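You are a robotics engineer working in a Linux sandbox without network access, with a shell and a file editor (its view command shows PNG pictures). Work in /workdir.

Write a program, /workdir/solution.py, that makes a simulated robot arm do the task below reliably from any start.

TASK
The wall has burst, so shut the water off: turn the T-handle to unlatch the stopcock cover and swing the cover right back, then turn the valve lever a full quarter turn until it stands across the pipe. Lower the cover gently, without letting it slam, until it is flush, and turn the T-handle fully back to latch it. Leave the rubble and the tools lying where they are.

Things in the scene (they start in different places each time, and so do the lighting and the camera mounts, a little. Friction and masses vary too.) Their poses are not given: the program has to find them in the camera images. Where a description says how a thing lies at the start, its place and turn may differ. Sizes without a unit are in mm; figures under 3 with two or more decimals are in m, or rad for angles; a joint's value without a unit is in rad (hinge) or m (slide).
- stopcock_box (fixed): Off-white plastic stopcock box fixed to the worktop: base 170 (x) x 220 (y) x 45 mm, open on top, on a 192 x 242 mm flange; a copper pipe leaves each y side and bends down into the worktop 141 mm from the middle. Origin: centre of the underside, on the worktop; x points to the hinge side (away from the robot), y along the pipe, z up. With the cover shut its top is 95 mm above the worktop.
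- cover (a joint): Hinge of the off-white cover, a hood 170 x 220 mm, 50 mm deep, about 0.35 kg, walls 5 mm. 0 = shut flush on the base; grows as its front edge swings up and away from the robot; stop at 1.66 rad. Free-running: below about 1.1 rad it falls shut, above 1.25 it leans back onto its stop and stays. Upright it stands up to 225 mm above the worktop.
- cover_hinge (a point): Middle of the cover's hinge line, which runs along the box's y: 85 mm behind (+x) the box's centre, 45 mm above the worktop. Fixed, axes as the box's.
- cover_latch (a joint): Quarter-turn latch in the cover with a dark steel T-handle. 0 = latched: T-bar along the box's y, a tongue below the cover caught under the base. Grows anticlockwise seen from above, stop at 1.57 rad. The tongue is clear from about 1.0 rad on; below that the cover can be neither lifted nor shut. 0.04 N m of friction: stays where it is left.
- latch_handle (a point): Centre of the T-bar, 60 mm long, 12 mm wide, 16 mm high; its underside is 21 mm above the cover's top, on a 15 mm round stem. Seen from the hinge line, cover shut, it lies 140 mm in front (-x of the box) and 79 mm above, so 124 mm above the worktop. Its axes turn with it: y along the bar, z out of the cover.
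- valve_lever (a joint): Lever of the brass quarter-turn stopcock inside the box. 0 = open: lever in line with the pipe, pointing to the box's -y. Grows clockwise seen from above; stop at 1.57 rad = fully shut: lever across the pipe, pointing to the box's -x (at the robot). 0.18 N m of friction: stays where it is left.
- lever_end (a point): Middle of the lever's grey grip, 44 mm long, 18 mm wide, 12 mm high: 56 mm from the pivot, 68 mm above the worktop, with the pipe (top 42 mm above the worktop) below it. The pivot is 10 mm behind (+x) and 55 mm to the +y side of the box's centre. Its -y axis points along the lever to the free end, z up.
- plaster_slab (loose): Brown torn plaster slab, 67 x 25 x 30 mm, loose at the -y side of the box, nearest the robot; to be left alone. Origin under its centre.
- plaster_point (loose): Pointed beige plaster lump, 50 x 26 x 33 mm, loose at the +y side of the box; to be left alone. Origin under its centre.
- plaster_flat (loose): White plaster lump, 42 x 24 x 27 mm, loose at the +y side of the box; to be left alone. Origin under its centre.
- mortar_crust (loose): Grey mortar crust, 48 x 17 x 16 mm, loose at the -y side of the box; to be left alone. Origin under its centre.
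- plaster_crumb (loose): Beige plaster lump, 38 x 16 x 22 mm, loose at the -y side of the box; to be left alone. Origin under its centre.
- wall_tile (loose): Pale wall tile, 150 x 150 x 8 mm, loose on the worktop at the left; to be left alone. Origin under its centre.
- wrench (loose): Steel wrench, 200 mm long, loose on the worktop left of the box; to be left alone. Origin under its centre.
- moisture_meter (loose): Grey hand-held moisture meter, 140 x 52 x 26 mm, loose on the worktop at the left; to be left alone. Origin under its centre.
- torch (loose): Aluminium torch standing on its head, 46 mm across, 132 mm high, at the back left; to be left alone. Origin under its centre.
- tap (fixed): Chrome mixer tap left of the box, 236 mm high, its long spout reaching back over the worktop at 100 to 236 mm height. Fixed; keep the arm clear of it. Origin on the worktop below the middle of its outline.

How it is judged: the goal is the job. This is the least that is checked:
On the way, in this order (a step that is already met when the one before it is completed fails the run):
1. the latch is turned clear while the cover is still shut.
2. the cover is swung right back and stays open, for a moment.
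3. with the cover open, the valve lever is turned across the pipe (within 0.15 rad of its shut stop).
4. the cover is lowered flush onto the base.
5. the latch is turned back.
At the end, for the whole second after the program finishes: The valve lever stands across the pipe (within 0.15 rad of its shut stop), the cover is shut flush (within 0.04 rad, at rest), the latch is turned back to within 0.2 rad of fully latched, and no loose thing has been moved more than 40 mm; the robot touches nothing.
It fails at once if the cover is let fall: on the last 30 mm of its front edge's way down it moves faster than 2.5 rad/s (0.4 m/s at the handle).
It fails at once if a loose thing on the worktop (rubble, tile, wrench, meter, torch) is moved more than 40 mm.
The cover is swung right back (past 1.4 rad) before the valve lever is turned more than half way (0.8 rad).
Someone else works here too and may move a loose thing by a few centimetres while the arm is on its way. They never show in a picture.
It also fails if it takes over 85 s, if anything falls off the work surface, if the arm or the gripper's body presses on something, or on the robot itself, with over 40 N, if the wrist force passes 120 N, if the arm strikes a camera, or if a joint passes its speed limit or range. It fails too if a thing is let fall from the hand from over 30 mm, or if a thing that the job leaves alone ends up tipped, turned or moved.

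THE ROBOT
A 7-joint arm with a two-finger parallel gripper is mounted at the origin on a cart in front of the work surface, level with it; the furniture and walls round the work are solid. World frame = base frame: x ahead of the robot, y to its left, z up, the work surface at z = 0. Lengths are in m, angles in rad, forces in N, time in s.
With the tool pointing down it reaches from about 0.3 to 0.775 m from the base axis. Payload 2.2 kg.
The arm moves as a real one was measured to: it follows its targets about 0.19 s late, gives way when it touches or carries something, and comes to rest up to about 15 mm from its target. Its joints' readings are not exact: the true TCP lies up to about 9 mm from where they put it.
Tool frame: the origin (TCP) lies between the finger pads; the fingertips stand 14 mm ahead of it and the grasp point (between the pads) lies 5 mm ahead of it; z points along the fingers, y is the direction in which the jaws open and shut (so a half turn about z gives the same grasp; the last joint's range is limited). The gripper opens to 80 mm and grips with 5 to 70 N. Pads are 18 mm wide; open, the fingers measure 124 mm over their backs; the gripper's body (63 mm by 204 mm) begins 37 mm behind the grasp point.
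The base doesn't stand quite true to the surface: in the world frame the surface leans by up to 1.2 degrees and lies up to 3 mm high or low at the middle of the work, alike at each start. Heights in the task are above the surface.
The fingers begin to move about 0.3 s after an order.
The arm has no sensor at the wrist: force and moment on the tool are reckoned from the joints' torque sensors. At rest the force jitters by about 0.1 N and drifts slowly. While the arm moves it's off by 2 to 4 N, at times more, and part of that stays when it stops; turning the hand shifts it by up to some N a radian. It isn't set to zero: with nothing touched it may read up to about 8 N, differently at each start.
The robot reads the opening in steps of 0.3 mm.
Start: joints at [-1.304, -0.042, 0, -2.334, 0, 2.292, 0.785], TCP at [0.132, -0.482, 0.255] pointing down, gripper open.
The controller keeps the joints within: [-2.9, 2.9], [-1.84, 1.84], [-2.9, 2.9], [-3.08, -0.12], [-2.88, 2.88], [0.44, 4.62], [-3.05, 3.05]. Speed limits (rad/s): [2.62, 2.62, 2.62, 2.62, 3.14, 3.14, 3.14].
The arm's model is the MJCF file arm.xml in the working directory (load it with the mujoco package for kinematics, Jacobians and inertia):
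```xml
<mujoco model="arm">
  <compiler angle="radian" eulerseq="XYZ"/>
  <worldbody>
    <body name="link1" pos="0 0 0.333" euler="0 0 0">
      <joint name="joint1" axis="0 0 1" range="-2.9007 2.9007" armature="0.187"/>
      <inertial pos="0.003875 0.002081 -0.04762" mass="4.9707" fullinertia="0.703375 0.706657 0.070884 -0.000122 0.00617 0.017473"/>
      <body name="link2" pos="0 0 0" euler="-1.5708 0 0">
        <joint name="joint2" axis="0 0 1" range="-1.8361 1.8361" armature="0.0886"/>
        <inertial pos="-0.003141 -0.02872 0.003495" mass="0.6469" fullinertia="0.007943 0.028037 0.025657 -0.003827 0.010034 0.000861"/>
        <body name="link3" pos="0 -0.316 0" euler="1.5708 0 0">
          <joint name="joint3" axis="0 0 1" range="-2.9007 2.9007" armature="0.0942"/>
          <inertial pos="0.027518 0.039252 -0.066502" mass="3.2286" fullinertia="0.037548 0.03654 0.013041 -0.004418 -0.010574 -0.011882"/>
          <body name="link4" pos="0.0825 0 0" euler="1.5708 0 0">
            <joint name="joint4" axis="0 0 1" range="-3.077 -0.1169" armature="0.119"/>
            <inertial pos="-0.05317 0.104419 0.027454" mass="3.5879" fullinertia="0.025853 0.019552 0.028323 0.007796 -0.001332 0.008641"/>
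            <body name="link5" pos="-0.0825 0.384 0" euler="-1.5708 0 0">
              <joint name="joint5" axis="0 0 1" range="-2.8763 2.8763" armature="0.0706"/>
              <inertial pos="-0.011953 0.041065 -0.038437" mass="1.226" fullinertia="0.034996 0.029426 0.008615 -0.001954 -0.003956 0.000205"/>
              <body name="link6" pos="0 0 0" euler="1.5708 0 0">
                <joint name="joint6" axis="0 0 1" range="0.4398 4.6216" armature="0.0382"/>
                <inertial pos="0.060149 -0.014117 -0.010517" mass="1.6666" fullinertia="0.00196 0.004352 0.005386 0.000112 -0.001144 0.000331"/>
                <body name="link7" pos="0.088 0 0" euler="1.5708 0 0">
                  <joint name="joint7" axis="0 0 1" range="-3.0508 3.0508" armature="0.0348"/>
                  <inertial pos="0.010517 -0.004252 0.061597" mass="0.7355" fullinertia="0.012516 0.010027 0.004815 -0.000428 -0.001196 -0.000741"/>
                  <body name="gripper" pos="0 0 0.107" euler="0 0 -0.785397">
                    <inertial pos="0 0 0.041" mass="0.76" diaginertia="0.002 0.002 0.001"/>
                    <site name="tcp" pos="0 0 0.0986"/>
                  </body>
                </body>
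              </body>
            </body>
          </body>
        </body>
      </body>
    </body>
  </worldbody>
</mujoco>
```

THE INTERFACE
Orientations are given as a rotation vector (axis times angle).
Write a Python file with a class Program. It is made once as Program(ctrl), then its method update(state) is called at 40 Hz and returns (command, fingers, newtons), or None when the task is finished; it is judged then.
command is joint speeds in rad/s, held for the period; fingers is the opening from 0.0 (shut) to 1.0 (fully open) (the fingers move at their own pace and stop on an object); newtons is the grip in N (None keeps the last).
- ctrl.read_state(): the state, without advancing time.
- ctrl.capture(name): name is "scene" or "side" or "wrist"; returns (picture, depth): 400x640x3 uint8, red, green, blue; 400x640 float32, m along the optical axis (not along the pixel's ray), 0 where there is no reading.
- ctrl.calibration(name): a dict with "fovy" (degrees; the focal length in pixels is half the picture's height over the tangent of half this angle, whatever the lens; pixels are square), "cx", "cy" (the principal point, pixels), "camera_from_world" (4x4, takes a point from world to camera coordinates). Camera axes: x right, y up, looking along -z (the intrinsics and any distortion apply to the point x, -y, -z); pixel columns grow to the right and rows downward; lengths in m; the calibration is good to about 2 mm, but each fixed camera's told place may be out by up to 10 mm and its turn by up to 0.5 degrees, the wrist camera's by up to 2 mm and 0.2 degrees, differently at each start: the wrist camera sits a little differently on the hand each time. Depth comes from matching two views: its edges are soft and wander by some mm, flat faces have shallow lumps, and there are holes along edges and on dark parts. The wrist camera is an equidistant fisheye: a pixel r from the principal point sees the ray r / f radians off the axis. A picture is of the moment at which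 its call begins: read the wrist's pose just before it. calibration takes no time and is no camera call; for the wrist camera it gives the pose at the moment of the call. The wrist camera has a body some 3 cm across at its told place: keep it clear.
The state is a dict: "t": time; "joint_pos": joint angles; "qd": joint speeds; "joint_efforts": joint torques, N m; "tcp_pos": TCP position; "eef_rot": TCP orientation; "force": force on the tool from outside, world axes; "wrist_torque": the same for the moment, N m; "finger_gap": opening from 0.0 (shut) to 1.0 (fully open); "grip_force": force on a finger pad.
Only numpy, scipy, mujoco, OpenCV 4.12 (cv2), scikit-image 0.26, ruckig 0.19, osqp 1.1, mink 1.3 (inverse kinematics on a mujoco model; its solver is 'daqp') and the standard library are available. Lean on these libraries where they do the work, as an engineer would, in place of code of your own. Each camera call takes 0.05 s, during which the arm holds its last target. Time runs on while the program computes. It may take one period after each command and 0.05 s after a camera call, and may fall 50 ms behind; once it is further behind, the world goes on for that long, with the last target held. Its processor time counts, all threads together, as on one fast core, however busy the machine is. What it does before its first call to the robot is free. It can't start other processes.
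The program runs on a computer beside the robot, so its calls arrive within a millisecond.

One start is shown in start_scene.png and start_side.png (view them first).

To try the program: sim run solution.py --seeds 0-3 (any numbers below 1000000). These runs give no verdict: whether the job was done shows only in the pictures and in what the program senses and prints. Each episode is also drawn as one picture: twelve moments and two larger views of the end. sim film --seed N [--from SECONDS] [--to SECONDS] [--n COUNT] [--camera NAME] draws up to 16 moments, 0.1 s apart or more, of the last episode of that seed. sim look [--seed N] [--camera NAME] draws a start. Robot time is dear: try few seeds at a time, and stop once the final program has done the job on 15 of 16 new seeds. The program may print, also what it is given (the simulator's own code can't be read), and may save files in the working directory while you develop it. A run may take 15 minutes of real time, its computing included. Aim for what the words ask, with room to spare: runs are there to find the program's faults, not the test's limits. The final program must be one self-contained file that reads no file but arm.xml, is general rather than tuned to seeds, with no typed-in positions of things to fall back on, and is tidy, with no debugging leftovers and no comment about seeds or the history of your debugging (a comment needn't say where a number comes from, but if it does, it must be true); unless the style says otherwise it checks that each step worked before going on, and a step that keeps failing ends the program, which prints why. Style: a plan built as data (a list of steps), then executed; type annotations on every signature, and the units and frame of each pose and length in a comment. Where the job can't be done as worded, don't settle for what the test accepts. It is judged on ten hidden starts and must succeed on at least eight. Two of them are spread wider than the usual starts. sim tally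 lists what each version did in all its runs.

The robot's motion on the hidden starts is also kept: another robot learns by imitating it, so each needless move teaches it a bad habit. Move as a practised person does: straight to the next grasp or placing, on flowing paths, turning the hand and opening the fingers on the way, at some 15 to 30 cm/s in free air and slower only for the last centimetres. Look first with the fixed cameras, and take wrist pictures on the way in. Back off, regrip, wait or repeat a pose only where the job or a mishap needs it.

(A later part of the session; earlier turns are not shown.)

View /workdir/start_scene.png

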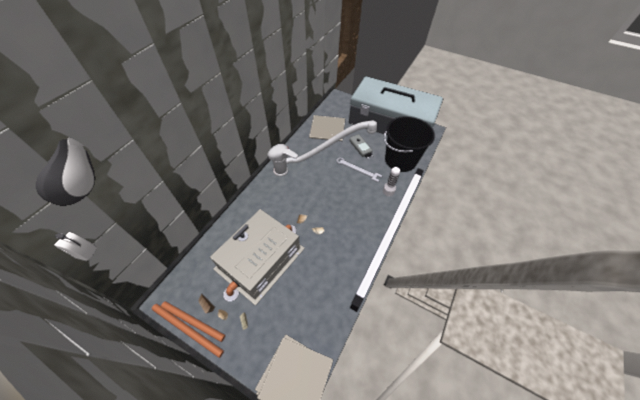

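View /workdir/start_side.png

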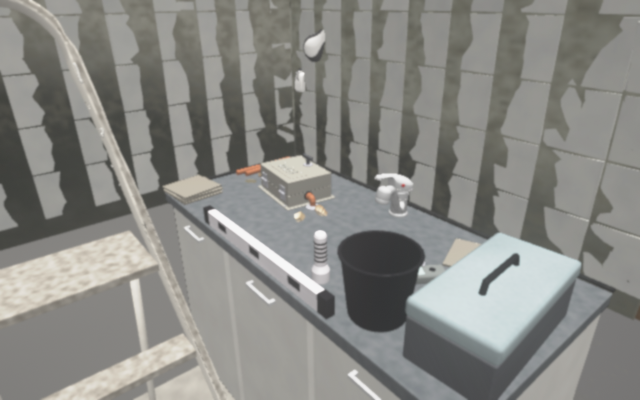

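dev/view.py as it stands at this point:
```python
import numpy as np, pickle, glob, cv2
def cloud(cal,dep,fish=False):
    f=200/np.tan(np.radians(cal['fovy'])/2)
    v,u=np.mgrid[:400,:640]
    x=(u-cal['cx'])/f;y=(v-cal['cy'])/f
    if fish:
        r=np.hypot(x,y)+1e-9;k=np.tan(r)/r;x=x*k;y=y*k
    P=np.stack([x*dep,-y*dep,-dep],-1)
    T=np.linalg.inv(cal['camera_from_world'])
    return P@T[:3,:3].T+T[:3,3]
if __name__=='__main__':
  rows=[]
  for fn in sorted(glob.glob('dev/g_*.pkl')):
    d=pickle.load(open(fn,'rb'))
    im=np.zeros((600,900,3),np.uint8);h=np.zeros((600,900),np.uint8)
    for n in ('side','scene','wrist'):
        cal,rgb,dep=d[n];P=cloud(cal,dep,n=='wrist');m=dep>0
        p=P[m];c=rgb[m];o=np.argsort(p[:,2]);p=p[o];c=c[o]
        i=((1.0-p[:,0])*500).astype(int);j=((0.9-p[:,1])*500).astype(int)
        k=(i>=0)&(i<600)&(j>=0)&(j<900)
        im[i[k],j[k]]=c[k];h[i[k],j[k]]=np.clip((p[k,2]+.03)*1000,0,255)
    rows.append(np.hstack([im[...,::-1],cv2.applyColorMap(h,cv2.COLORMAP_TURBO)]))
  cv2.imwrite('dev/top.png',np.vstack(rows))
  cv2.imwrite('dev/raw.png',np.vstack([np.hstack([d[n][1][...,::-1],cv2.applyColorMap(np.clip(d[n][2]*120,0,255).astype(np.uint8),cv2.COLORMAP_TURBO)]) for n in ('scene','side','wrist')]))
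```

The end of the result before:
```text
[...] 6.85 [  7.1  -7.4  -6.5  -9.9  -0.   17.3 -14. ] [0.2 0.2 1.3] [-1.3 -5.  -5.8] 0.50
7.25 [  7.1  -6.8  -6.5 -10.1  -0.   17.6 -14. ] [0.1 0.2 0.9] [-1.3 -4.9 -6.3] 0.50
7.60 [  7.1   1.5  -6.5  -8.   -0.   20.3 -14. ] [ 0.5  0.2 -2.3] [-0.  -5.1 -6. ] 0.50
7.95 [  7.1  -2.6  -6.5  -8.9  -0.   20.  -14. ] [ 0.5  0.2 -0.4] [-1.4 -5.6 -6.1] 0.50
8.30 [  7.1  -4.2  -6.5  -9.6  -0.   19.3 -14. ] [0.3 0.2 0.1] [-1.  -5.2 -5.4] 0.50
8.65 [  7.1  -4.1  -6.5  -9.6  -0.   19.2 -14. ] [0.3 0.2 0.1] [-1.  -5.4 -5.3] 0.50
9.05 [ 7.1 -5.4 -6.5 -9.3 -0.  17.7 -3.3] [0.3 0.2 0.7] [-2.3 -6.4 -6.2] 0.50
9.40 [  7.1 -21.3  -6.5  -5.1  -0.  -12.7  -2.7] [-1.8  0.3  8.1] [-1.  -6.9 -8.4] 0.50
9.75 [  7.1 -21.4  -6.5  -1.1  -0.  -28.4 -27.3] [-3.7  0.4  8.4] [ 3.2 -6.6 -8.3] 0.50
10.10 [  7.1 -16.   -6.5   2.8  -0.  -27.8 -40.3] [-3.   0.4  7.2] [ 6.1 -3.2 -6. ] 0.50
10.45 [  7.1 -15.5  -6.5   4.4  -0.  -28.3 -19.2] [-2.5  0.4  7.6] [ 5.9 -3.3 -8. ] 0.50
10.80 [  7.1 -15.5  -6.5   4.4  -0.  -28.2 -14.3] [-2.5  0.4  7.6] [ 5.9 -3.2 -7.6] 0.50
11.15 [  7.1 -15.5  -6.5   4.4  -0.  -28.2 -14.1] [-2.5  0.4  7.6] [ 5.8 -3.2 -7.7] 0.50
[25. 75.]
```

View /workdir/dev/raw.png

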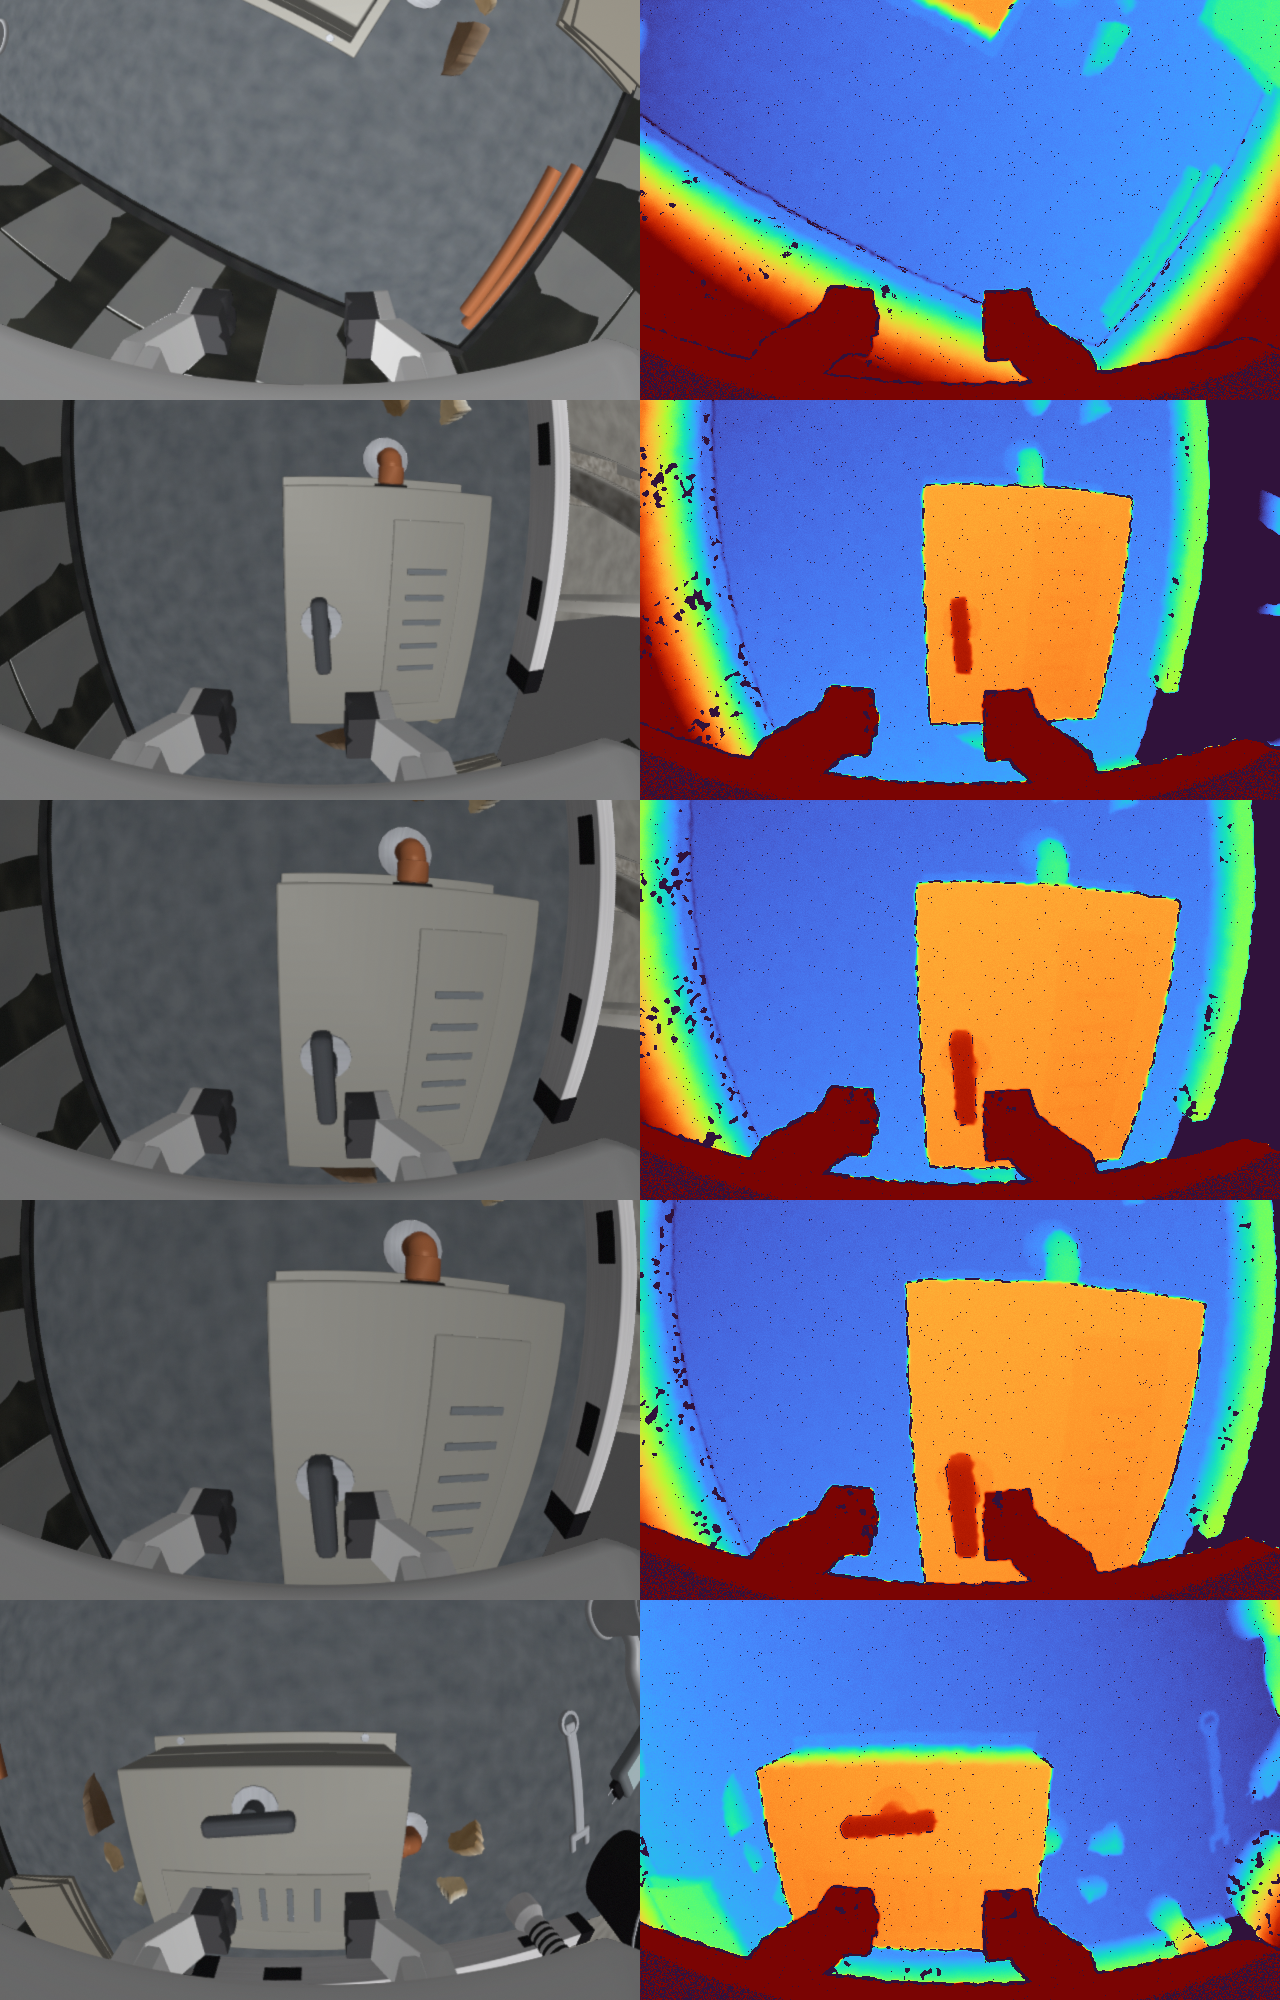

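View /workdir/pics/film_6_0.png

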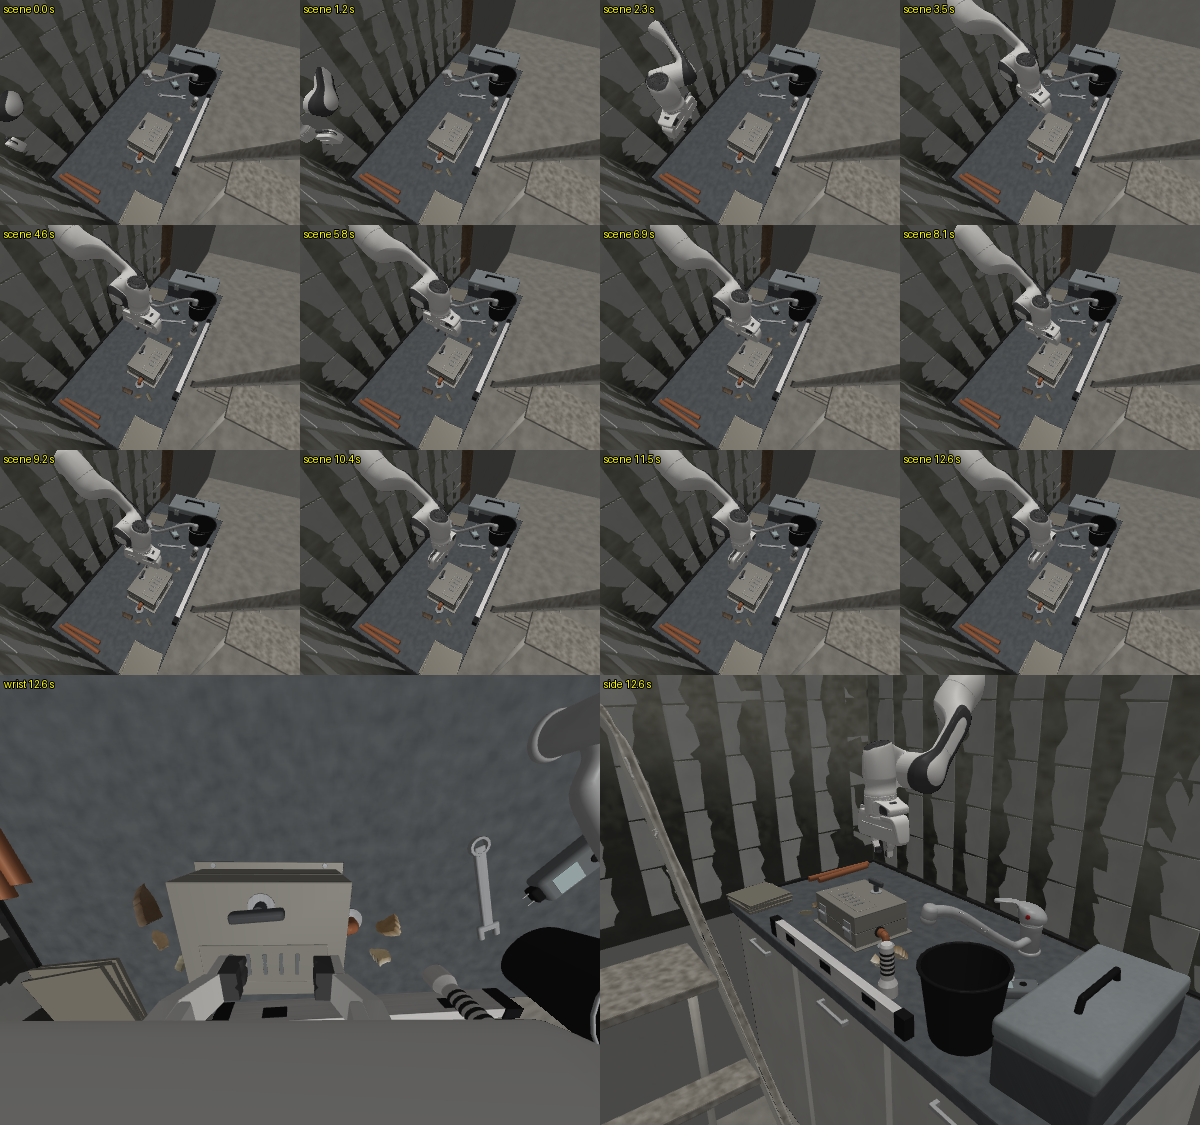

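```bash
cd /workdir; cat > dev/per.py <<'E'
import sys; sys.path.insert(0,'dev')
from view import *
import time
from scipy.optimize import least_squares
from scipy.spatial.transform import Rotation as R
np.set_printoptions(precision=1,suppress=True,linewidth=200)
def plane(p):
    A=np.c_[p[:,:2],np.ones(len(p))];k=np.array([0,0,np.median(p[:,2])])
    for tol in (.012,.005,.003):
        m=abs(A@k-p[:,2])<tol;k=np.linalg.lstsq(A[m],p[m,2],rcond=None)[0]
    return k
for fn in sorted(glob.glob('dev/p_*.pkl')):
    log,pics=pickle.load(open(fn,'rb'))
    for n,st,cal,rgb,dep in pics[:1]+pics[2:-2]:
        P=cloud(cal,dep,n=='wrist');ok=(dep>0)&(P[...,0]>.25)&(abs(P[...,1]+.05)<.3)&(P[...,0]<.8)
        k=plane(P[ok&(abs(P[...,2])<.03)]);h=P[...,2]-P[...,:2]@k[:2]-k[2]
        m=ok&(abs(h-.095)<.008)
        k2=plane(P[m])
        _,l,stt,_=cv2.connectedComponentsWithStats(m.astype(np.uint8));m=l==1+np.argmax(stt[1:,4]);p=P[m]
        c,wh,a=cv2.minAreaRect(p[:,:2].astype(np.float32));a=np.radians(a+(90 if wh[0]>wh[1] else 0));a=(a+np.pi/2)%np.pi-np.pi/2
        ct=max(cv2.findContours(m.astype(np.uint8),cv2.RETR_EXTERNAL,cv2.CHAIN_APPROX_NONE)[0],key=len)[:,0];e=P[ct[:,1],ct[:,0],:2]
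        def loc(x,e): return (e-x[:2])@np.array([[np.cos(x[2]),-np.sin(x[2])],[np.sin(x[2]),np.cos(x[2])]])
        r=least_squares(lambda x:(abs(loc(x,e))-[.085,.11]).max(1)-x[3],[*c,a,0],loss='cauchy',f_scale=.001);x=r.x
        top=np.median(h[m])
        b=ok&(h>top+.029)&(h<top+.045);q=loc(x,P[b][:,:2]);kk=np.hypot(q[:,0]+.055,q[:,1])<.04;q=q[kk]
        s=''
        if len(q)>10:
            w,v=np.linalg.eigh(np.cov(q.T));v=v[:,1]*np.sign(v[1,1]);ang=np.arctan2(-v[0],v[1]);u=loc(np.array([-.055,0,ang]),q)
            s=(q.mean(0)*1e3,round(ang,3),np.percentile(u,[1,99],axis=0).T.ravel()*1e3,np.percentile(h[b][kk],[50,90])*1e3)
        print(n,st['tcp_pos'][2].round(2),k*1e3,k2[:2]*1e3,'top %.1f %.1f'%(top*1e3,(top+k@[*x[:2],1])*1e3),x*1e3,np.array(wh)*1e3,(abs(r.fun)<.002).mean().round(2),*s)
        if n=='wrist':
            T=(P[dep>0]-st['tcp_pos'])@R.from_rotvec(st['eef_rot']).as_matrix()
            T=T[(abs(T[:,0])<.02)&(T[:,2]>0.002)&(T[:,2]<.012)&(abs(T[:,1])<.06)]
            print('      fingers',[np.percentile(T[T[:,1]*sg>0],[3,50,97],axis=0)[:,:2].T.ravel()*1e3 for sg in (-1,1)])
E
python dev/per.py
```

```text
scene 0.25 [ 2.7 -1.2 -3.9] [10.9 -2.1] top 94.5 92.0 [ 509.4  -49.8 -201.2   -4.9] [220.1 169.9] 0.64 [-56.7   3.7] 0.14 [ -6.1   2.8 -23.3  31. ] [127.  129.2]
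wrist 0.27 [ 11.4 -27.1  -3.1] [ 17.7 -26.6] top 95.4 99.5 [ 503.8  -54.6 -202.    -1.1] [205.9 173.4] 0.63 [-55.7   1.6] 0.035 [ -6.2   5.  -26.2  29.2] [131.7 132.8]
      fingers [array([ -9.1,   7.4,   8.7, -39.1, -24.3, -21.4]), array([-8.1,  7.9,  8.9, 18. , 24.7, 34.3])]
wrist 0.27 [ 15.4 -25.7  -3.8] [ 19.7 -27.4] top 95.4 100.8 [ 504.9  -54.4 -205.1   -1. ] [224.7 173.9] 0.79 [-56.5   4. ] 0.041 [ -6.9   3.9 -27.   30.3] [131.5 132.6]
      fingers [array([ -9.8,   7.3,   8.7, -39.7, -24.1, -21.4]), array([-8.1,  8.2,  9. , 18.2, 24.5, 33.2])]
wrist 0.21 [ 15.5 -24.   -3.9] [ 20.  -26.8] top 95.4 100.5 [ 504.3  -52.4 -197.5   -0.4] [225.3 175.3] 0.72 [-55.5   5.9] 0.05 [ -6.6   5.1 -26.7  31.3] [131.5 132.5]
      fingers [array([ -9.4,   7.3,   8.8, -38.6, -23.5, -21.5]), array([-9.8,  8. ,  8.8, 17.9, 24.6, 34.4])]
wrist 0.18 [ 15.6 -22.6  -4. ] [ 19.9 -26.1] top 95.4 100.4 [ 504.2  -51.  -199.2   -0.5] [219.  176.5] 0.63 [-55.2   6.5] 0.026 [ -6.7  19.2 -27.6  30.9] [131.5 132.5]
      fingers [array([-10.4,   7.1,   8.7, -38.9, -23.9, -21.6]), array([-16. ,   7.8,   8.8,  18.2,  24.4,  33. ])]
wrist 0.23 [ 18.1 -25.9  -5.2] [ 24.6 -27.3] top 95.3 100.7 [ 506.4  -55.  -200.9   -0.5] [224.9 176.7] 0.62 [-57.5   2.7] 0.029 [ -7.2   5.8 -26.5  29.9] [131.2 132.4]
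      fingers [array([ -9.1,   7.5,   8.8, -38.6, -24.4, -21.4]), array([-7.9,  7.9,  8.8, 18.1, 24.5, 32.5])]
scene 0.25 [-4.1  0.8 15.5] [-4.2  5.8] top 94.8 107.9 [586.3 -51.9 -35.2  -3.3] [223.  170.5] 0.55 [-56.2  -1.5] 0.171 [ -7.6   3.1 -23.7  25.5] [127.1 130.1]
wrist 0.27 [ 10.6 -26.3  -1.3] [ 17.1 -24.8] top 94.9 101.5 [592.6 -60.1 -58.3  -1.2] [201.1 174.2] 0.61 [-56.5   1.7] 0.081 [ -6.5   5.2 -26.8  29.3] [130.9 132.1]
      fingers [array([-10.2,   7.2,   8.7, -34.7, -22. , -19.6]), array([-6.8,  7.9,  8.9, 20.4, 27.2, 38. ])]
wrist 0.27 [ 14.  -26.6  -2. ] [ 18.4 -28.4] top 95.0 102.8 [593.5 -58.8 -58.2  -1.6] [223.6 172.7] 0.78 [-55.6   4.2] 0.082 [ -5.9   5.1 -26.4  30.6] [130.8 131.9]
      fingers [array([-10.8,   7.5,   8.7, -34.5, -23.2, -19.6]), array([-10.6,   7.8,   8.7,  20.3,  26.6,  36. ])]
wrist 0.21 [ 14.1 -25.6  -2.5] [ 18.6 -28. ] top 94.9 102.3 [593.3 -57.4 -53.8  -1. ] [226.9 174.3] 0.7 [-55.7   6.4] 0.076 [ -6.1   9.3 -26.5  30.9] [130.9 131.9]
      fingers [array([ -9.6,   7.2,   8.7, -36. , -22. , -19.4]), array([-12.4,   7.8,   8.8,  20.3,  27.1,  36.1])]
wrist 0.18 [ 14.3 -24.6  -2.7] [ 18.2 -27.9] top 94.9 102.1 [593.4 -56.4 -50.8  -0.8] [207.8 175.3] 0.61 [-55.5   7.8] 0.082 [ -6.3  16.9 -25.9  31.2] [130.8 131.9]
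      fingers [array([ -9.4,   7.5,   8.7, -38.1, -22.6, -19.5]), array([-16.9,   7.7,   8.7,  20.2,  28. ,  37.6])]
wrist 0.23 [ 18.6 -29.   -4.7] [ 25.6 -29. ] top 94.8 102.8 [593.3 -57.6 -56.8  -1.3] [224.4 174.9] 0.62 [-56.8   2.6] 0.092 [ -6.    6.6 -26.   29.8] [130.5 131.7]
      fingers [array([-10.2,   7.2,   8.7, -36.7, -22. , -19.7]), array([-10.2,   7.9,   8.9,  20.3,  27.4,  39.3])]
```

```bash
cd /workdir; cat > solution.py <<'E'
"""Shut the water off: unlatch and open the stopcock box, turn the valve, shut and latch the box.

The hand pinches one end of the T-bar. With the latch turned, the jaws shut along the hinge line,
so the bar swivels between the pads and the hand can keep pointing down while the cover swings.
The lever is pushed round with shut fingers: the open cover leaves no room to grip it crosswise.

Units are m, rad, s and N throughout. Frames:
  world  the robot's base, as the joint readings give it
  box    origin under the box's centre on the worktop, x to the hinge, y along the pipe, z up
  tool   origin at the TCP, z along the fingers, y across the jaws, x to the wrist camera
A hand pose is (x, y, z, yaw, lean) in the box frame: the grasp point (m), the heading of the
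tool's x (rad), and how far the wrist leans from upright towards the box's -x (rad).
"""
from collections import deque
from dataclasses import dataclass
from typing import Any, Callable, Generator, Optional

import cv2
import mink
import mujoco
import numpy as np
import ruckig
from scipy.interpolate import BSpline
from scipy.optimize import least_squares
from scipy.spatial.transform import Rotation

Array = np.ndarray
State = dict[str, Any]
Fault = Optional[str]                       # what went wrong, or None if nothing did
Motion = Generator[Array, None, Fault]      # yields joint speeds (rad/s), one per period

# The box as described.
COVER_HALF = np.array([0.085, 0.110])       # m, half size along box x and y
COVER_TOP = 0.095                           # m, box z, cover shut
HINGE = np.array([0.085, 0.0, 0.045])       # m, box frame
BAR = np.array([-0.055, 0.0, 0.124])        # m, box frame: the T-bar's centre, cover shut
BAR_WIDTH = 0.012                           # m
PIVOT = np.array([0.010, 0.055, 0.068])     # m, box frame: the valve's axis at the lever's height
LEVER_FLANK = np.array([0.009, -0.056, 0])  # m, box axes: pivot to the spot pushed, valve open
COVER_STOP = 1.66                           # rad
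QUARTER = np.pi / 2                         # rad, the travel of the latch and of the lever

# The robot.
PERIOD = 0.025                              # s
LAG = 0.19                                  # s, by which the arm trails its targets
STROKE = 0.080                              # m, full opening
GRASP_AHEAD = np.array([0.0, 0.0, 0.005])   # m, tool frame: the grasp point
WRIST_BACK = 0.21                           # m, from the grasp point back to the wrist
UPRIGHT_REACH = 0.745                       # m from the base axis, in comfort with the tool upright
TRIM_GAIN, TRIM_LEAK = 3.0, 0.5             # 1/s: leaky integrator against joint friction
JOINT_SPEED = 2.2                           # rad/s, most that is ordered

# How the job is done.
PINCH = np.array([0.0, 0.018, -0.001])      # m, T-bar's axes: its centre to the pinch, off the stem
FINGER_EDGE = np.array([-0.009, 0.012, 0.003])  # m, box axes: grasp point to the pushing edge
PUSH_LEAN = 0.15                            # rad, keeps the wrist off the open cover
PUSH_START = -0.18                          # rad of lever: the fingers come down this far behind it
OVER_COVER = 0.275                          # m, box z: via points over the open cover
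AJAR, SHUT = 0.040, 0.0                     # m, openings
GRIP = 20.0                                 # N, light enough for the bar to swivel
FORCE_LIMIT = 30.0                          # N, change within a step that stops it
TURN_RADIUS = 0.15                          # m of path that a rad of turning counts for
CREEP = 0.06                                # m/s on the last stretch of a path
ACCELERATION, JERK = 0.7, 5.0               # m/s^2, m/s^3 along a path
BLEND = 0.45                                # s, to ease into a corrected path
PATIENCE = 1.5                              # s, for a step's result to show
TRIES = 3


def turn(axis: str, angle: float) -> Rotation:
    """Rotation by angle (rad) about the axis "x", "y" or "z"."""
    return Rotation.from_euler(axis, angle)


@dataclass(frozen=True)
class Frame:
    """A frame's origin (m) and axes in the world."""
    origin: Array
    axes: Rotation

    def to_world(self, points: Array) -> Array:
        return points @ self.axes.as_matrix().T + self.origin

    def to_local(self, points: Array) -> Array:
        return (points - self.origin) @ self.axes.as_matrix()


def tool_frame(state: State) -> Frame:
    return Frame(np.asarray(state["tcp_pos"]), Rotation.from_rotvec(state["eef_rot"]))


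# ---------------------------------------------------------------------------------------- seeing

@dataclass(frozen=True)
class View:
    """A depth picture as points."""
    eye: Array          # m, world: the camera
    points: Array       # m, world: one for each pixel
    valid: Array        # the pixels that have a reading and don't show the hand


class Camera:
    def __init__(self, ctrl: Any, name: str) -> None:
        self.ctrl, self.name = ctrl, name
        lens = ctrl.calibration(name)
        focal = 200 / np.tan(np.radians(lens["fovy"]) / 2)      # pixels
        row, column = np.mgrid[:400, :640].astype(np.float32)
        x, y = (column - lens["cx"]) / focal, (row - lens["cy"]) / focal
        if name == "wrist":
            off_axis = np.maximum(np.hypot(x, y), 1e-6)         # rad
            stretch = np.tan(off_axis) / off_axis
            x, y = x * stretch, y * stretch
        self.rays = np.dstack([x, -y, -np.ones_like(x)])        # camera frame, per m of depth

    def look(self) -> View:
        tool = tool_frame(self.ctrl.read_state())
        pose = np.linalg.inv(self.ctrl.calibration(self.name)["camera_from_world"])
        _, depth = self.ctrl.capture(self.name)
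        points = cv2.transform((self.rays * depth[..., None]).astype(np.float32), pose[:3])
        to_tool = np.c_[tool.axes.inv().as_matrix(), tool.to_local(np.zeros(3))]
        x, y, z = cv2.split(cv2.transform(points, to_tool))     # m, tool frame
        half_span = self.ctrl.read_state()["finger_gap"] * STROKE / 2 + 0.018   # m, fingertips
        fingers = (abs(x) < 0.013) & (abs(y) < half_span) & (z < 0.018)
        body = (abs(x) < 0.040) & (abs(y) < 0.110) & (z < -0.012)
        return View(pose[:3, 3], points, (depth > 0) & ~fingers & ~body)


def find_worktop(view: View) -> Optional[Frame]:
    """A frame whose xy plane is the worktop and whose axes are nearly the world's."""
    points = view.points[::4, ::4][view.valid[::4, ::4]].astype(float)      # m, world
    reach = np.hypot(points[:, 0], points[:, 1])
    points = points[(abs(points[:, 2]) < 0.035) & (reach > 0.3) & (reach < 0.8)]
    if len(points) < 200:
        return None
    basis = np.c_[points[:, :2], np.ones(len(points))]
    plane = np.array([0.0, 0.0, np.median(points[:, 2])])
    for band in (0.012, 0.006, 0.004, 0.003):                               # m
        near = abs(basis @ plane - points[:, 2]) < band
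        plane = np.linalg.lstsq(basis[near], points[near, 2], rcond=None)[0]
    return Frame(np.array([0.0, 0.0, plane[2]]), Rotation.from_rotvec([plane[1], -plane[0], 0]))


def fit_cover(outline: Array) -> Optional[Array]:
    """Centre (m) and heading (rad) of the cover's top, in the frame of its outline (n x 2, m)."""
    centre, sides, degrees = cv2.minAreaRect(outline.astype(np.float32))
    if np.max(abs(np.sort(sides) - 2 * COVER_HALF)) > 0.035:
        return None
    heading = np.radians(degrees) + (QUARTER if sides[0] > sides[1] else 0.0)
    away = np.arctan2(centre[1], centre[0])
    heading = away + (heading - away + QUARTER) % np.pi - QUARTER

    def misfit(guess: Array) -> Array:
        """Distances (m) from the rectangle (x, y, heading, margin for the soft edges)."""
        local = (outline - guess[:2]) @ turn("z", guess[2]).as_matrix()[:2, :2]
        return np.max(abs(local) - COVER_HALF, axis=1) - guess[3]

    fit = least_squares(misfit, [*centre, heading, 0.0], loss="cauchy", f_scale=0.001,
                        x_scale=[1, 1, 10, 1], max_nfev=25)
    return fit.x[:3] if np.mean(abs(fit.fun) < 0.005) > 0.5 else None


def find_box(view: View) -> Optional[Frame]:
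    """The box frame, from the patch of the shut cover's size at the shut cover's height."""
    worktop = find_worktop(view)
    if worktop is None:
        return None
    up = worktop.axes.apply([0, 0, 1])
    height = view.points @ up.astype(np.float32) - float(worktop.origin @ up)   # m over the worktop
    level = (view.valid & (abs(height - COVER_TOP) < 0.010)).astype(np.uint8)
    patches, _ = cv2.findContours(level, cv2.RETR_EXTERNAL, cv2.CHAIN_APPROX_NONE)
    eye = worktop.to_local(view.eye)
    for patch in sorted(patches, key=cv2.contourArea, reverse=True)[:4]:
        inside = cv2.drawContours(np.zeros_like(level), [patch], 0, 1, cv2.FILLED)
        top = float(np.median(height[(inside & level) > 0]))
        # Depth is soft at an edge, so the outline is taken where its rays meet the top's plane.
        rays = worktop.to_local(view.points[patch[::2, 0, 1], patch[::2, 0, 0]]) - eye
        fit = fit_cover((eye + rays * (top - eye[2]) / rays[:, 2:])[:, :2])
        if fit is not None:
            origin = worktop.to_world(np.array([fit[0], fit[1], top - COVER_TOP]))
            return Frame(origin, worktop.axes * turn("z", fit[2]))
    return None


def box_points(view: View, box: Frame) -> Array:
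    """A thinned cloud (n x 3, m, box frame)."""
    return box.to_local(view.points[::2, ::2][view.valid[::2, ::2]])


def latch_angle(points: Array) -> float:
    """The latch's angle (rad) in a cloud (m, box frame) of the shut box; NaN if unseen."""
    offset = points - BAR
    bar = offset[(np.hypot(offset[:, 0], offset[:, 1]) < 0.04) & (abs(offset[:, 2] - 0.007) < 0.006)]
    if len(bar) < 30:
        return np.nan
    along = np.linalg.eigh(np.cov(bar[:, :2].T))[1][:, 1]
    return float((np.arctan2(-along[0], along[1]) + QUARTER / 2) % np.pi - QUARTER / 2)


def lever_angle(points: Array) -> float:
    """The lever's angle (rad) in a cloud (m, box frame) of the open box; NaN if unseen."""
    offset = points - PIVOT
    radius = np.hypot(offset[:, 0], offset[:, 1])
    grip = offset[(radius > 0.060) & (radius < 0.074) & (abs(offset[:, 2] - 0.005) < 0.005)]
    if len(grip) < 30:
        return np.nan
    flanks = np.percentile(np.arctan2(-grip[:, 0], -grip[:, 1]), [5, 95])
    return float(flanks.mean())


def open_cover_angle(points: Array) -> float:
    """The raised cover's angle (rad), from its front rim in a cloud (m, box frame); or NaN."""
    x, y, z = (points - HINGE).T
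    front = (abs(np.hypot(x, z) - 0.173) < 0.007) & (abs(y) < 0.1) & (z > 0.07)
    if front.sum() < 100:
        return np.nan
    return float(np.percentile(np.arctan2(z[front], -x[front]), 3))


def shut_cover_angle(points: Array) -> float:
    """The lowered cover's angle (rad), from its top in a cloud (m, box frame); NaN if unseen."""
    x, y, z = points.T
    top = (abs(x + 0.05) < 0.025) & (abs(abs(y) - 0.07) < 0.03) & (abs(z - COVER_TOP) < 0.03)
    if top.sum() < 100:
        return np.nan
    return float(np.median((z[top] - COVER_TOP) / (HINGE[0] - x[top])))


# ---------------------------------------------------------------------------------------- moving

def spline(poses: Array) -> BSpline:
    """A smooth path over 0..1 from the first hand pose to the last, drawn towards the others."""
    degree = min(3, len(poses) - 1)
    knots = np.r_[np.zeros(degree), np.linspace(0, 1, len(poses) - degree + 1), np.ones(degree)]
    return BSpline(knots, poses, degree)


def pace(path: BSpline, speed: float, gentle: float) -> Array:
    """The path's parameter at each period: at speed (m/s), but creeping for the last gentle (m)."""
    grid = np.linspace(0, 1, 400)
    strides = np.diff(path(grid), axis=0) * [1, 1, 1, TURN_RADIUS, TURN_RADIUS]
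    way = np.r_[0, np.cumsum(np.linalg.norm(strides, axis=1))]      # m along the path
    length = float(way[-1])
    if gentle and length > gentle + 0.02:
        legs = [(length - gentle, speed, CREEP), (length, CREEP, 0.0)]
    else:
        legs = [(length, CREEP if gentle else speed, 0.0)]
    order = ruckig.InputParameter(1)
    order.current_position = [0.0]
    order.max_acceleration, order.max_jerk = [ACCELERATION], [JERK]
    covered, time = [], PERIOD
    for end, top_speed, end_speed in legs:
        order.target_position, order.target_velocity = [end], [end_speed]
        order.max_velocity = [top_speed]
        leg = ruckig.Trajectory(1)
        ruckig.Ruckig(1).calculate(order, leg)
        while time < leg.duration:
            covered.append(leg.at_time(time)[0][0])
            time += PERIOD
        time -= leg.duration
        order.current_position, order.current_velocity = [end], [end_speed]
    return np.interp([*covered, length], way, grid)


def tool_target(box: Frame, pose: Array) -> mink.SE3:
    """The tool frame in the world for a hand pose."""
    axes = box.axes * Rotation.from_euler("xzy", [np.pi, pose[3], -pose[4]])
    origin = box.to_world(pose[:3]) - axes.apply(GRASP_AHEAD)
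    return mink.SE3.from_rotation_and_translation(mink.SO3.from_matrix(axes.as_matrix()), origin)


class Arm:
    """Turns tool targets into joint speeds, trimming away what joint friction leaves."""

    def __init__(self) -> None:
        model = mujoco.MjModel.from_xml_path("arm.xml")
        self.reference = mink.Configuration(model)
        self.tool = mink.FrameTask("tcp", "site", position_cost=1.0, orientation_cost=0.3)
        self.elbow_up = mink.PostureTask(model, cost=[0, 0, 0.01, 0, 0, 0, 0])
        self.elbow_up.set_target(np.zeros(7))
        self.limits = [mink.ConfigurationLimit(model, min_distance_from_limits=0.1)]
        self.history: deque[tuple[float, Array]] = deque(maxlen=16)     # s, reference joints (rad)
        self.trim = np.zeros(7)                                         # rad
        self.ordered = np.zeros(7)                                      # rad, the joints' targets

    def start(self, state: State) -> None:
        self.ordered = np.array(state["joint_pos"])
        self.reference.update(self.ordered)

    def follow(self, state: State, target: mink.SE3) -> Array:
        """Joint speeds (rad/s) for one period towards the target (tool frame in the world)."""
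        self.history.append((state["t"], self.reference.q))
        times, joints = zip(*self.history)
        due = [np.interp(state["t"] - LAG, times, joint) for joint in np.transpose(joints)]
        self.trim += (TRIM_GAIN * (due - state["joint_pos"]) - TRIM_LEAK * self.trim) * PERIOD
        self.tool.set_target(target)
        for _ in range(2):
            change = mink.solve_ik(self.reference, [self.tool, self.elbow_up], 1.0, "daqp",
                                   damping=1e-4, limits=self.limits)
            self.reference.integrate_inplace(change, 1.0)
        speeds = (self.reference.q + self.trim - self.ordered) / PERIOD
        speeds /= max(1.0, np.max(abs(speeds)) / JOINT_SPEED)
        self.ordered += speeds * PERIOD
        return speeds


# --------------------------------------------------------------------------------------- the job

class Job:
    """What is known of the box and the hand, and the paths and checks that follow from it."""

    def __init__(self, ctrl: Any) -> None:
        self.cameras = {name: Camera(ctrl, name) for name in ("scene", "side", "wrist")}
        self.state: State = ctrl.read_state()
        self.box: Frame
        self.latch_start = 0.0      # rad, as the latch was found
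        self.retries = 0            # of the step under way

    def hand(self) -> Array:
        """The hand pose as measured, with its yaw between -3/4 pi and 5/4 pi."""
        tool = tool_frame(self.state)
        axes = (self.box.axes.inv() * tool.axes).as_matrix()
        lean = np.arctan2(axes[0, 2], -axes[2, 2])
        heading = turn("y", lean).apply(axes[:, 0])
        yaw = (np.arctan2(heading[1], heading[0]) + 0.75 * np.pi) % (2 * np.pi) - 0.75 * np.pi
        return np.r_[self.box.to_local(tool.to_world(GRASP_AHEAD)), yaw, lean]

    def measure(self, angle_in: Callable[[Array], float]) -> float:
        """A joint's angle (rad) from a new wrist picture."""
        return angle_in(box_points(self.cameras["wrist"].look(), self.box))

    # Finding the box.

    def survey(self) -> Fault:
        for name in ("scene", "side") * TRIES:
            box = find_box(self.cameras[name].look())
            if box is not None:
                self.box = Frame(box.origin, turn("z", box.axes.as_euler("zyx")[0]))
                return None
        return "neither fixed camera shows the box"

    def sight_handle(self) -> Fault:
        view = self.cameras["wrist"].look()
        box = find_box(view)
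        if box is None or np.linalg.norm(box.origin - self.box.origin) > 0.05:
            return "the wrist camera doesn't show the box"
        angle = latch_angle(box_points(view, box))
        if np.isnan(angle):
            return "the wrist camera doesn't show the T-handle"
        self.box, self.latch_start = box, angle
        return None

    # Hand poses.

    def on_bar(self, latch: float, cover: float) -> Array:
        """Pinching the T-bar at these angles (rad), leaning only as far as the reach demands."""
        arm = BAR + turn("z", latch).apply(PINCH) - HINGE       # m, cover's axes, from the hinge
        farthest = self.box.to_world(HINGE + turn("y", COVER_STOP).apply(arm))
        lean = np.clip((np.hypot(*farthest[:2]) - UPRIGHT_REACH) / WRIST_BACK, 0.0, 0.35)
        return np.r_[HINGE + turn("y", cover).apply(arm), QUARTER + latch, lean * cover / COVER_STOP]

    def on_lever(self, lever: float) -> Array:
        """The shut fingers' edge against the flank of the lever at this angle (rad)."""
        return np.r_[PIVOT + turn("z", -lever).apply(LEVER_FLANK) - FINGER_EDGE, np.pi, PUSH_LEAN]

    # Paths: the hand poses that follow the pose `now`.

    def to_handle(self, now: Array) -> list[Array]:
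        goal = self.on_bar(self.latch_start, 0.0)
        return [at_height(goal, 0.29), at_height(goal, 0.25), at_height(goal, 0.19), goal]

    def unlatch(self, now: Array) -> list[Array]:
        return [self.on_bar(angle, 0.0) for angle in sweep(now[3] - QUARTER, QUARTER)]

    def swing(self, now: Array, end: float) -> list[Array]:
        held, shut = now[:3] - HINGE, self.on_bar(QUARTER, 0.0)[:3] - HINGE
        start = np.arctan2(held[2], -held[0]) - np.arctan2(shut[2], -shut[0])
        return [self.on_bar(QUARTER, angle) for angle in sweep(start, end)]

    def raise_cover(self, now: Array) -> list[Array]:
        return self.swing(now, COVER_STOP - 0.01)

    def to_lever(self, now: Array) -> list[Array]:
        return over_cover(now, self.on_lever(PUSH_START))

    def push_lever(self, now: Array) -> list[Array]:
        edge = now[:3] + FINGER_EDGE - PIVOT
        start = np.arctan2(-edge[0], -edge[1]) - np.arctan2(-LEVER_FLANK[0], -LEVER_FLANK[1])
        past_stop = 0.06 * (1 + self.retries)                   # rad, taken up by the arm's give
        return [self.on_lever(angle) for angle in sweep(start, QUARTER + past_stop)]

    def to_raised_handle(self, now: Array) -> list[Array]:
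        off_lever = at_height(self.on_lever(QUARTER - 0.15), now[2] + 0.01)
        return [off_lever, *over_cover(off_lever, self.on_bar(QUARTER, COVER_STOP))]

    def lower_cover(self, now: Array) -> list[Array]:
        return self.swing(now, -0.01 * (1 + self.retries))

    def latch(self, now: Array) -> list[Array]:
        past_stop = 0.02 * (1 + 2 * self.retries)               # rad, taken up by the arm's give
        return [at_height(self.on_bar(angle, 0.0), now[2])
                for angle in sweep(now[3] - QUARTER, -past_stop)]

    def withdraw(self, now: Array) -> list[Array]:
        return [at_height(now, 0.22)]

    # Checks.

    def holding(self) -> Fault:
        gap = self.state["finger_gap"] * STROKE                 # m
        if abs(gap - BAR_WIDTH) < 0.004 and self.state["grip_force"] > GRIP / 2:
            return None
        return f"the T-bar is not in the fingers (gap {gap * 1000:.1f} mm)"

    def released(self) -> Fault:
        free = self.state["finger_gap"] * STROKE > BAR_WIDTH + 0.008
        return None if free else "the fingers haven't opened"

    def unlatched(self) -> Fault:
        return self.holding() or expect("latch", self.hand()[3] - QUARTER, QUARTER, 0.15)

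    def cover_open(self) -> Fault:
        return expect("cover", self.measure(open_cover_angle), COVER_STOP, 0.15)

    def valve_shut(self) -> Fault:
        return expect("lever", self.measure(lever_angle), QUARTER, 0.09)

    def cover_flush(self) -> Fault:
        return expect("cover", self.measure(shut_cover_angle), 0.0, 0.025)

    def handle_back(self) -> Fault:
        return self.holding() or expect("latch", max(self.hand()[3] - QUARTER, 0.0), 0.0, 0.05)

    def latched(self) -> Fault:
        points = box_points(self.cameras["wrist"].look(), self.box)
        return (expect("cover", shut_cover_angle(points), 0.0, 0.03)
                or expect("latch", latch_angle(points), 0.0, 0.12))


def expect(name: str, angle: float, goal: float, tolerance: float) -> Fault:
    """A fault unless a joint's angle lies within tolerance of its goal (all rad)."""
    if np.isnan(angle):
        return f"the {name} can't be seen where it should be"
    if abs(angle - goal) > tolerance:
        return f"the {name} stands at {angle:.2f} rad, not {goal:.2f}"
    return None


def sweep(start: float, end: float) -> Array:
    """Angles (rad) after start up to end, close enough for a spline to keep to their arc."""
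    return np.linspace(start, end, 25)[1:]


def at_height(pose: Array, z: float) -> Array:
    """The hand pose moved straight up or down to z (m, box frame)."""
    return np.r_[pose[:2], z, pose[3:]]


def over_cover(start: Array, goal: Array) -> list[Array]:
    """An arch over the open cover, between hand poses on either side of it."""
    return [at_height(start, OVER_COVER), at_height((start + goal) / 2, OVER_COVER),
            at_height(goal, OVER_COVER), at_height(goal, (goal[2] + OVER_COVER) / 2), goal]


@dataclass(frozen=True)
class Step:
    """One entry of the plan. Without a path the hand stays put and only the fingers move."""
    name: str
    opening: float                                              # m, ordered as the step begins
    path: Optional[Callable[[Job, Array], list[Array]]] = None
    speed: float = 0.28                                         # m/s
    gentle: float = 0.0                                         # m at the path's end taken slowly
    sight: Optional[Callable[[Job], Fault]] = None              # corrects the path on the way ...
    sight_at: float = 0.0                                       # m: ... this far from its end
    within: float = np.inf                                      # m from the path's end: arrived
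    until: Optional[Callable[[Job], Fault]] = None              # is awaited on arrival
    verify: Optional[Callable[[Job], Fault]] = None             # then looked at once
    remedy: Optional["Step"] = None                             # comes before another try


BACK_OFF = Step("back off", AJAR, Job.withdraw, within=0.01)
REACH_HANDLE = Step("reach the T-handle", AJAR, Job.to_handle, speed=0.32, gentle=0.02,
                    sight=Job.sight_handle, sight_at=0.10, within=0.005, remedy=BACK_OFF)
LET_GO = Step("let go", AJAR, until=Job.released)

PLAN = [
    REACH_HANDLE,
    Step("pinch the T-bar", SHUT, until=Job.holding, remedy=LET_GO),
    Step("unlatch", SHUT, Job.unlatch, speed=0.24, until=Job.unlatched),
    Step("swing the cover back", SHUT, Job.raise_cover, speed=0.18, gentle=0.015, within=0.008,
         until=Job.holding),
    Step("leave the cover on its stop", AJAR, until=Job.released, verify=Job.cover_open),
    Step("reach behind the lever", SHUT, Job.to_lever, gentle=0.015, within=0.006),
    Step("shut the valve", SHUT, Job.push_lever, speed=0.12, gentle=0.02, verify=Job.valve_shut),
    Step("reach the raised T-handle", AJAR, Job.to_raised_handle, gentle=0.02, within=0.005),
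    Step("pinch the T-bar again", SHUT, until=Job.holding, remedy=LET_GO),
    Step("lower the cover", SHUT, Job.lower_cover, speed=0.18, gentle=0.03, until=Job.holding,
         verify=Job.cover_flush),
    Step("latch", SHUT, Job.latch, speed=0.24, until=Job.handle_back),
    LET_GO,
    Step("withdraw", AJAR, Job.withdraw, within=0.01, verify=Job.latched),
]


class Program:
    """Executes PLAN."""

    def __init__(self, ctrl: Any) -> None:
        cv2.setNumThreads(1)
        self.arm = Arm()
        self.job = Job(ctrl)
        self.pose = np.zeros(5)     # the hand pose last aimed at
        self.opening = STROKE       # m
        self.script = self.run()

    def update(self, state: State) -> Optional[tuple[Array, float, float]]:
        self.job.state = state
        speeds = next(self.script, None)
        return None if speeds is None else (speeds, self.opening / STROKE, GRIP)

    def run(self) -> Generator[Array, None, None]:
        fault = self.job.survey() or (yield from self.execute(PLAN))
        print(f"Gave up: {fault}." if fault else "The water is off and the cover is latched.")

    def execute(self, plan: list[Step]) -> Motion:
        self.arm.start(self.job.state)
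        self.pose = self.job.hand()
        for step in plan:
            self.job.retries = 0
            while fault := (yield from self.attempt(step)):
                self.job.retries += 1
                if self.job.retries == TRIES:
                    return f"'{step.name}' failed {TRIES} times: {fault}"
                print(f"Trying '{step.name}' again: {fault}.")
                if step.remedy:
                    yield from self.attempt(step.remedy)
        return None

    def attempt(self, step: Step) -> Motion:
        if step.path is None:
            self.opening = step.opening
        elif fault := (yield from self.travel(step)):
            return fault
        # A picture only tells how the step ended once the arm has caught up with its target.
        earliest = self.job.state["t"] + (LAG if step.path and step.verify else 0.0)
        while True:
            miss = np.linalg.norm(self.job.hand()[:3] - self.pose[:3])      # m
            fault = f"the hand is {miss * 1000:.0f} mm off" if miss > step.within else None
            fault = fault or (step.until(self.job) if step.until else None)
            if self.job.state["t"] >= earliest + (PATIENCE if fault else 0.0):
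                return fault or (step.verify(self.job) if step.verify else None)
            yield self.arm.follow(self.job.state, tool_target(self.job.box, self.pose))

    def travel(self, step: Step) -> Motion:
        job, start = self.job, self.pose
        path = first_path = spline(np.array([start, *step.path(job, start)]))
        first_box, sight, eased = job.box, step.sight, 1.0
        rest_force = np.array(job.state["force"])                           # N, world axes
        for progress in pace(path, step.speed, step.gentle):
            if np.linalg.norm(job.state["force"] - rest_force) > FORCE_LIMIT:
                self.pose = job.hand()
                return "something holds the hand back"
            if sight and np.linalg.norm(self.pose[:3] - path(1.0)[:3]) < step.sight_at:
                if fault := sight(job):
                    return fault
                path, sight, eased = spline(np.array([start, *step.path(job, start)])), None, 0.0
            self.pose = path(progress)
            target = tool_target(job.box, self.pose)
            eased += PERIOD / BLEND
            if eased < 1.0:
                share = eased * eased * (3 - 2 * eased)
                target = tool_target(first_box, first_path(progress)).interpolate(target, share)
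            if np.linalg.norm(self.pose[:3] - start[:3]) > 0.03:
                self.opening = step.opening
            yield self.arm.follow(job.state, target)
        return None
E
cat > dev/tail.py <<'E'

import pickle, os, time as _t
_P=Program; _look=Camera.look; _exp=expect
PICS=[];LOG=[]
class Ctl:
    def __init__(s,c): s.c=c
    def read_state(s): return s.c.read_state()
    def calibration(s,n): return s.c.calibration(n)
    def capture(s,n):
        st=s.c.read_state();cal=s.c.calibration(n);r=s.c.capture(n);PICS.append((n,st,cal)+tuple(r));return r
def expect(n,a,g,t):
    r=_exp(n,a,g,t)
    if not r: print('      %s %.3f'%(n,a))
    return r
np.set_printoptions(precision=1,suppress=True,linewidth=200)
class Program(_P):
    def __init__(s,c): super().__init__(Ctl(c));s.name=''
    def attempt(s,step):
        s.name=step.name;n=len(LOG)
        f=yield from super().attempt(step)
        st=s.job.state;F=np.array([l['force'] for l in LOG[n:]]+[st['force']])
        print('%.2f %-28s'%(st['t'],step.name),'err',(s.job.hand()-s.pose)*1e3,'gap %.1f dF %.1f'%(st['finger_gap']*80,np.linalg.norm(F-F[0],axis=1).max()),f or '')
        if step.sight: print('   box',s.job.box.origin*1e3,s.job.box.axes.as_euler('zyx')*1e3,'scene',(LOG[0]['box'][0]-s.job.box.origin)*1e3,'latch %.3f'%s.job.latch_start)
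        return f
    def update(s,st):
        r=super().update(st)
        LOG.append(dict(st,name=s.name,pose=s.pose.copy(),hand=s.job.hand(),box=(s.job.box.origin,s.job.box.axes.as_matrix()),cmd=None if r is None else r[0],trim=s.arm.trim.copy()))
        if r is None:
            fn='/workdir/dev/r_%s.pkl'%os.urandom(2).hex();print(fn,'late',[(round(a['t'],2),round(b['t']-a['t'],3)) for a,b in zip(LOG,LOG[1:]) if b['t']-a['t']>.026]);pickle.dump((LOG,PICS),open(fn,'wb'))
        return r
E
cat solution.py dev/tail.py > dev/dbg.py; sim run dev/dbg.py --seeds 1
```

```text
seed 1: ran (22.7 s)
  peaks (forces smoothed over 0.04 s; joint_speed as a share of its limit): {'wrist_N': 23.73, 'joint_speed': 0.58}
  printed:
    3.80 reach the T-handle           err [-1.4 -1.3  4.2  1.   2.6] gap 39.9 dF 9.4 
       box [505.2 -56.    5.2] [-202.   -13.8  -27. ] scene [ 5.8  4.4 -8.2] latch 0.022
    4.42 pinch the T-bar              err [ 0.3 -0.3 -0.7 -1.2  5.7] gap 12.1 dF 9.2 
          latch 1.530
    5.90 unlatch                      err [  5.3   5.   -0.9 -41.1   4. ] gap 11.8 dF 16.8 
    8.10 swing the cover back         err [-2.   1.   3.  -2.1  0.4] gap 11.8 dF 20.9 
          cover 1.690
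    8.53 leave the cover on its stop  err [ 6.9 -2.2  3.8 -2.6 11.4] gap 20.4 dF 7.2 
    10.70 reach behind the lever       err [ 5.2  0.2 -1.6  0.4 -5.8] gap 0.6 dF 4.4 
          lever 1.609
    12.25 shut the valve               err [-4.9 -2.2  2.1 -0.2 -1.9] gap 0.6 dF 7.6 
    15.00 reach the raised T-handle    err [ 2.9  0.7  3.5  3.1 -1.9] gap 39.9 dF 6.6 
    15.65 pinch the T-bar again        err [-2.1  1.7 -1.4  3.7 -1.7] gap 11.8 dF 10.1 
          cover 0.007
    18.25 lower the cover              err [-3.8  4.  -0.5  3.5 -9.5] gap 11.8 dF 15.5 
          latch 0.028
    19.80 latch                        err [-0.3 10.  -1.4 48.4 11.2] gap 11.8 dF 15.7 
    20.23 let go                       err [  3.3  -6.   -1.3 -29.5   4.7] gap 20.4 dF 16.0 
          cover 0.002
          latch 0.009
    21.35 withdraw                     err [-1.6  2.8  8.8  5.4 13.5] gap 39.9 dF 3.2 
    The water is off and the cover is latched.
    /workdir/dev/r_1fa7.pkl late [(0.0, 0.075), (2.62, 0.075), (8.53, 0.075), (12.25, 0.075), (18.25, 0.075)]
seed 1 drawn, picture: /workdir/pics/film_7_1.png
1 run
```

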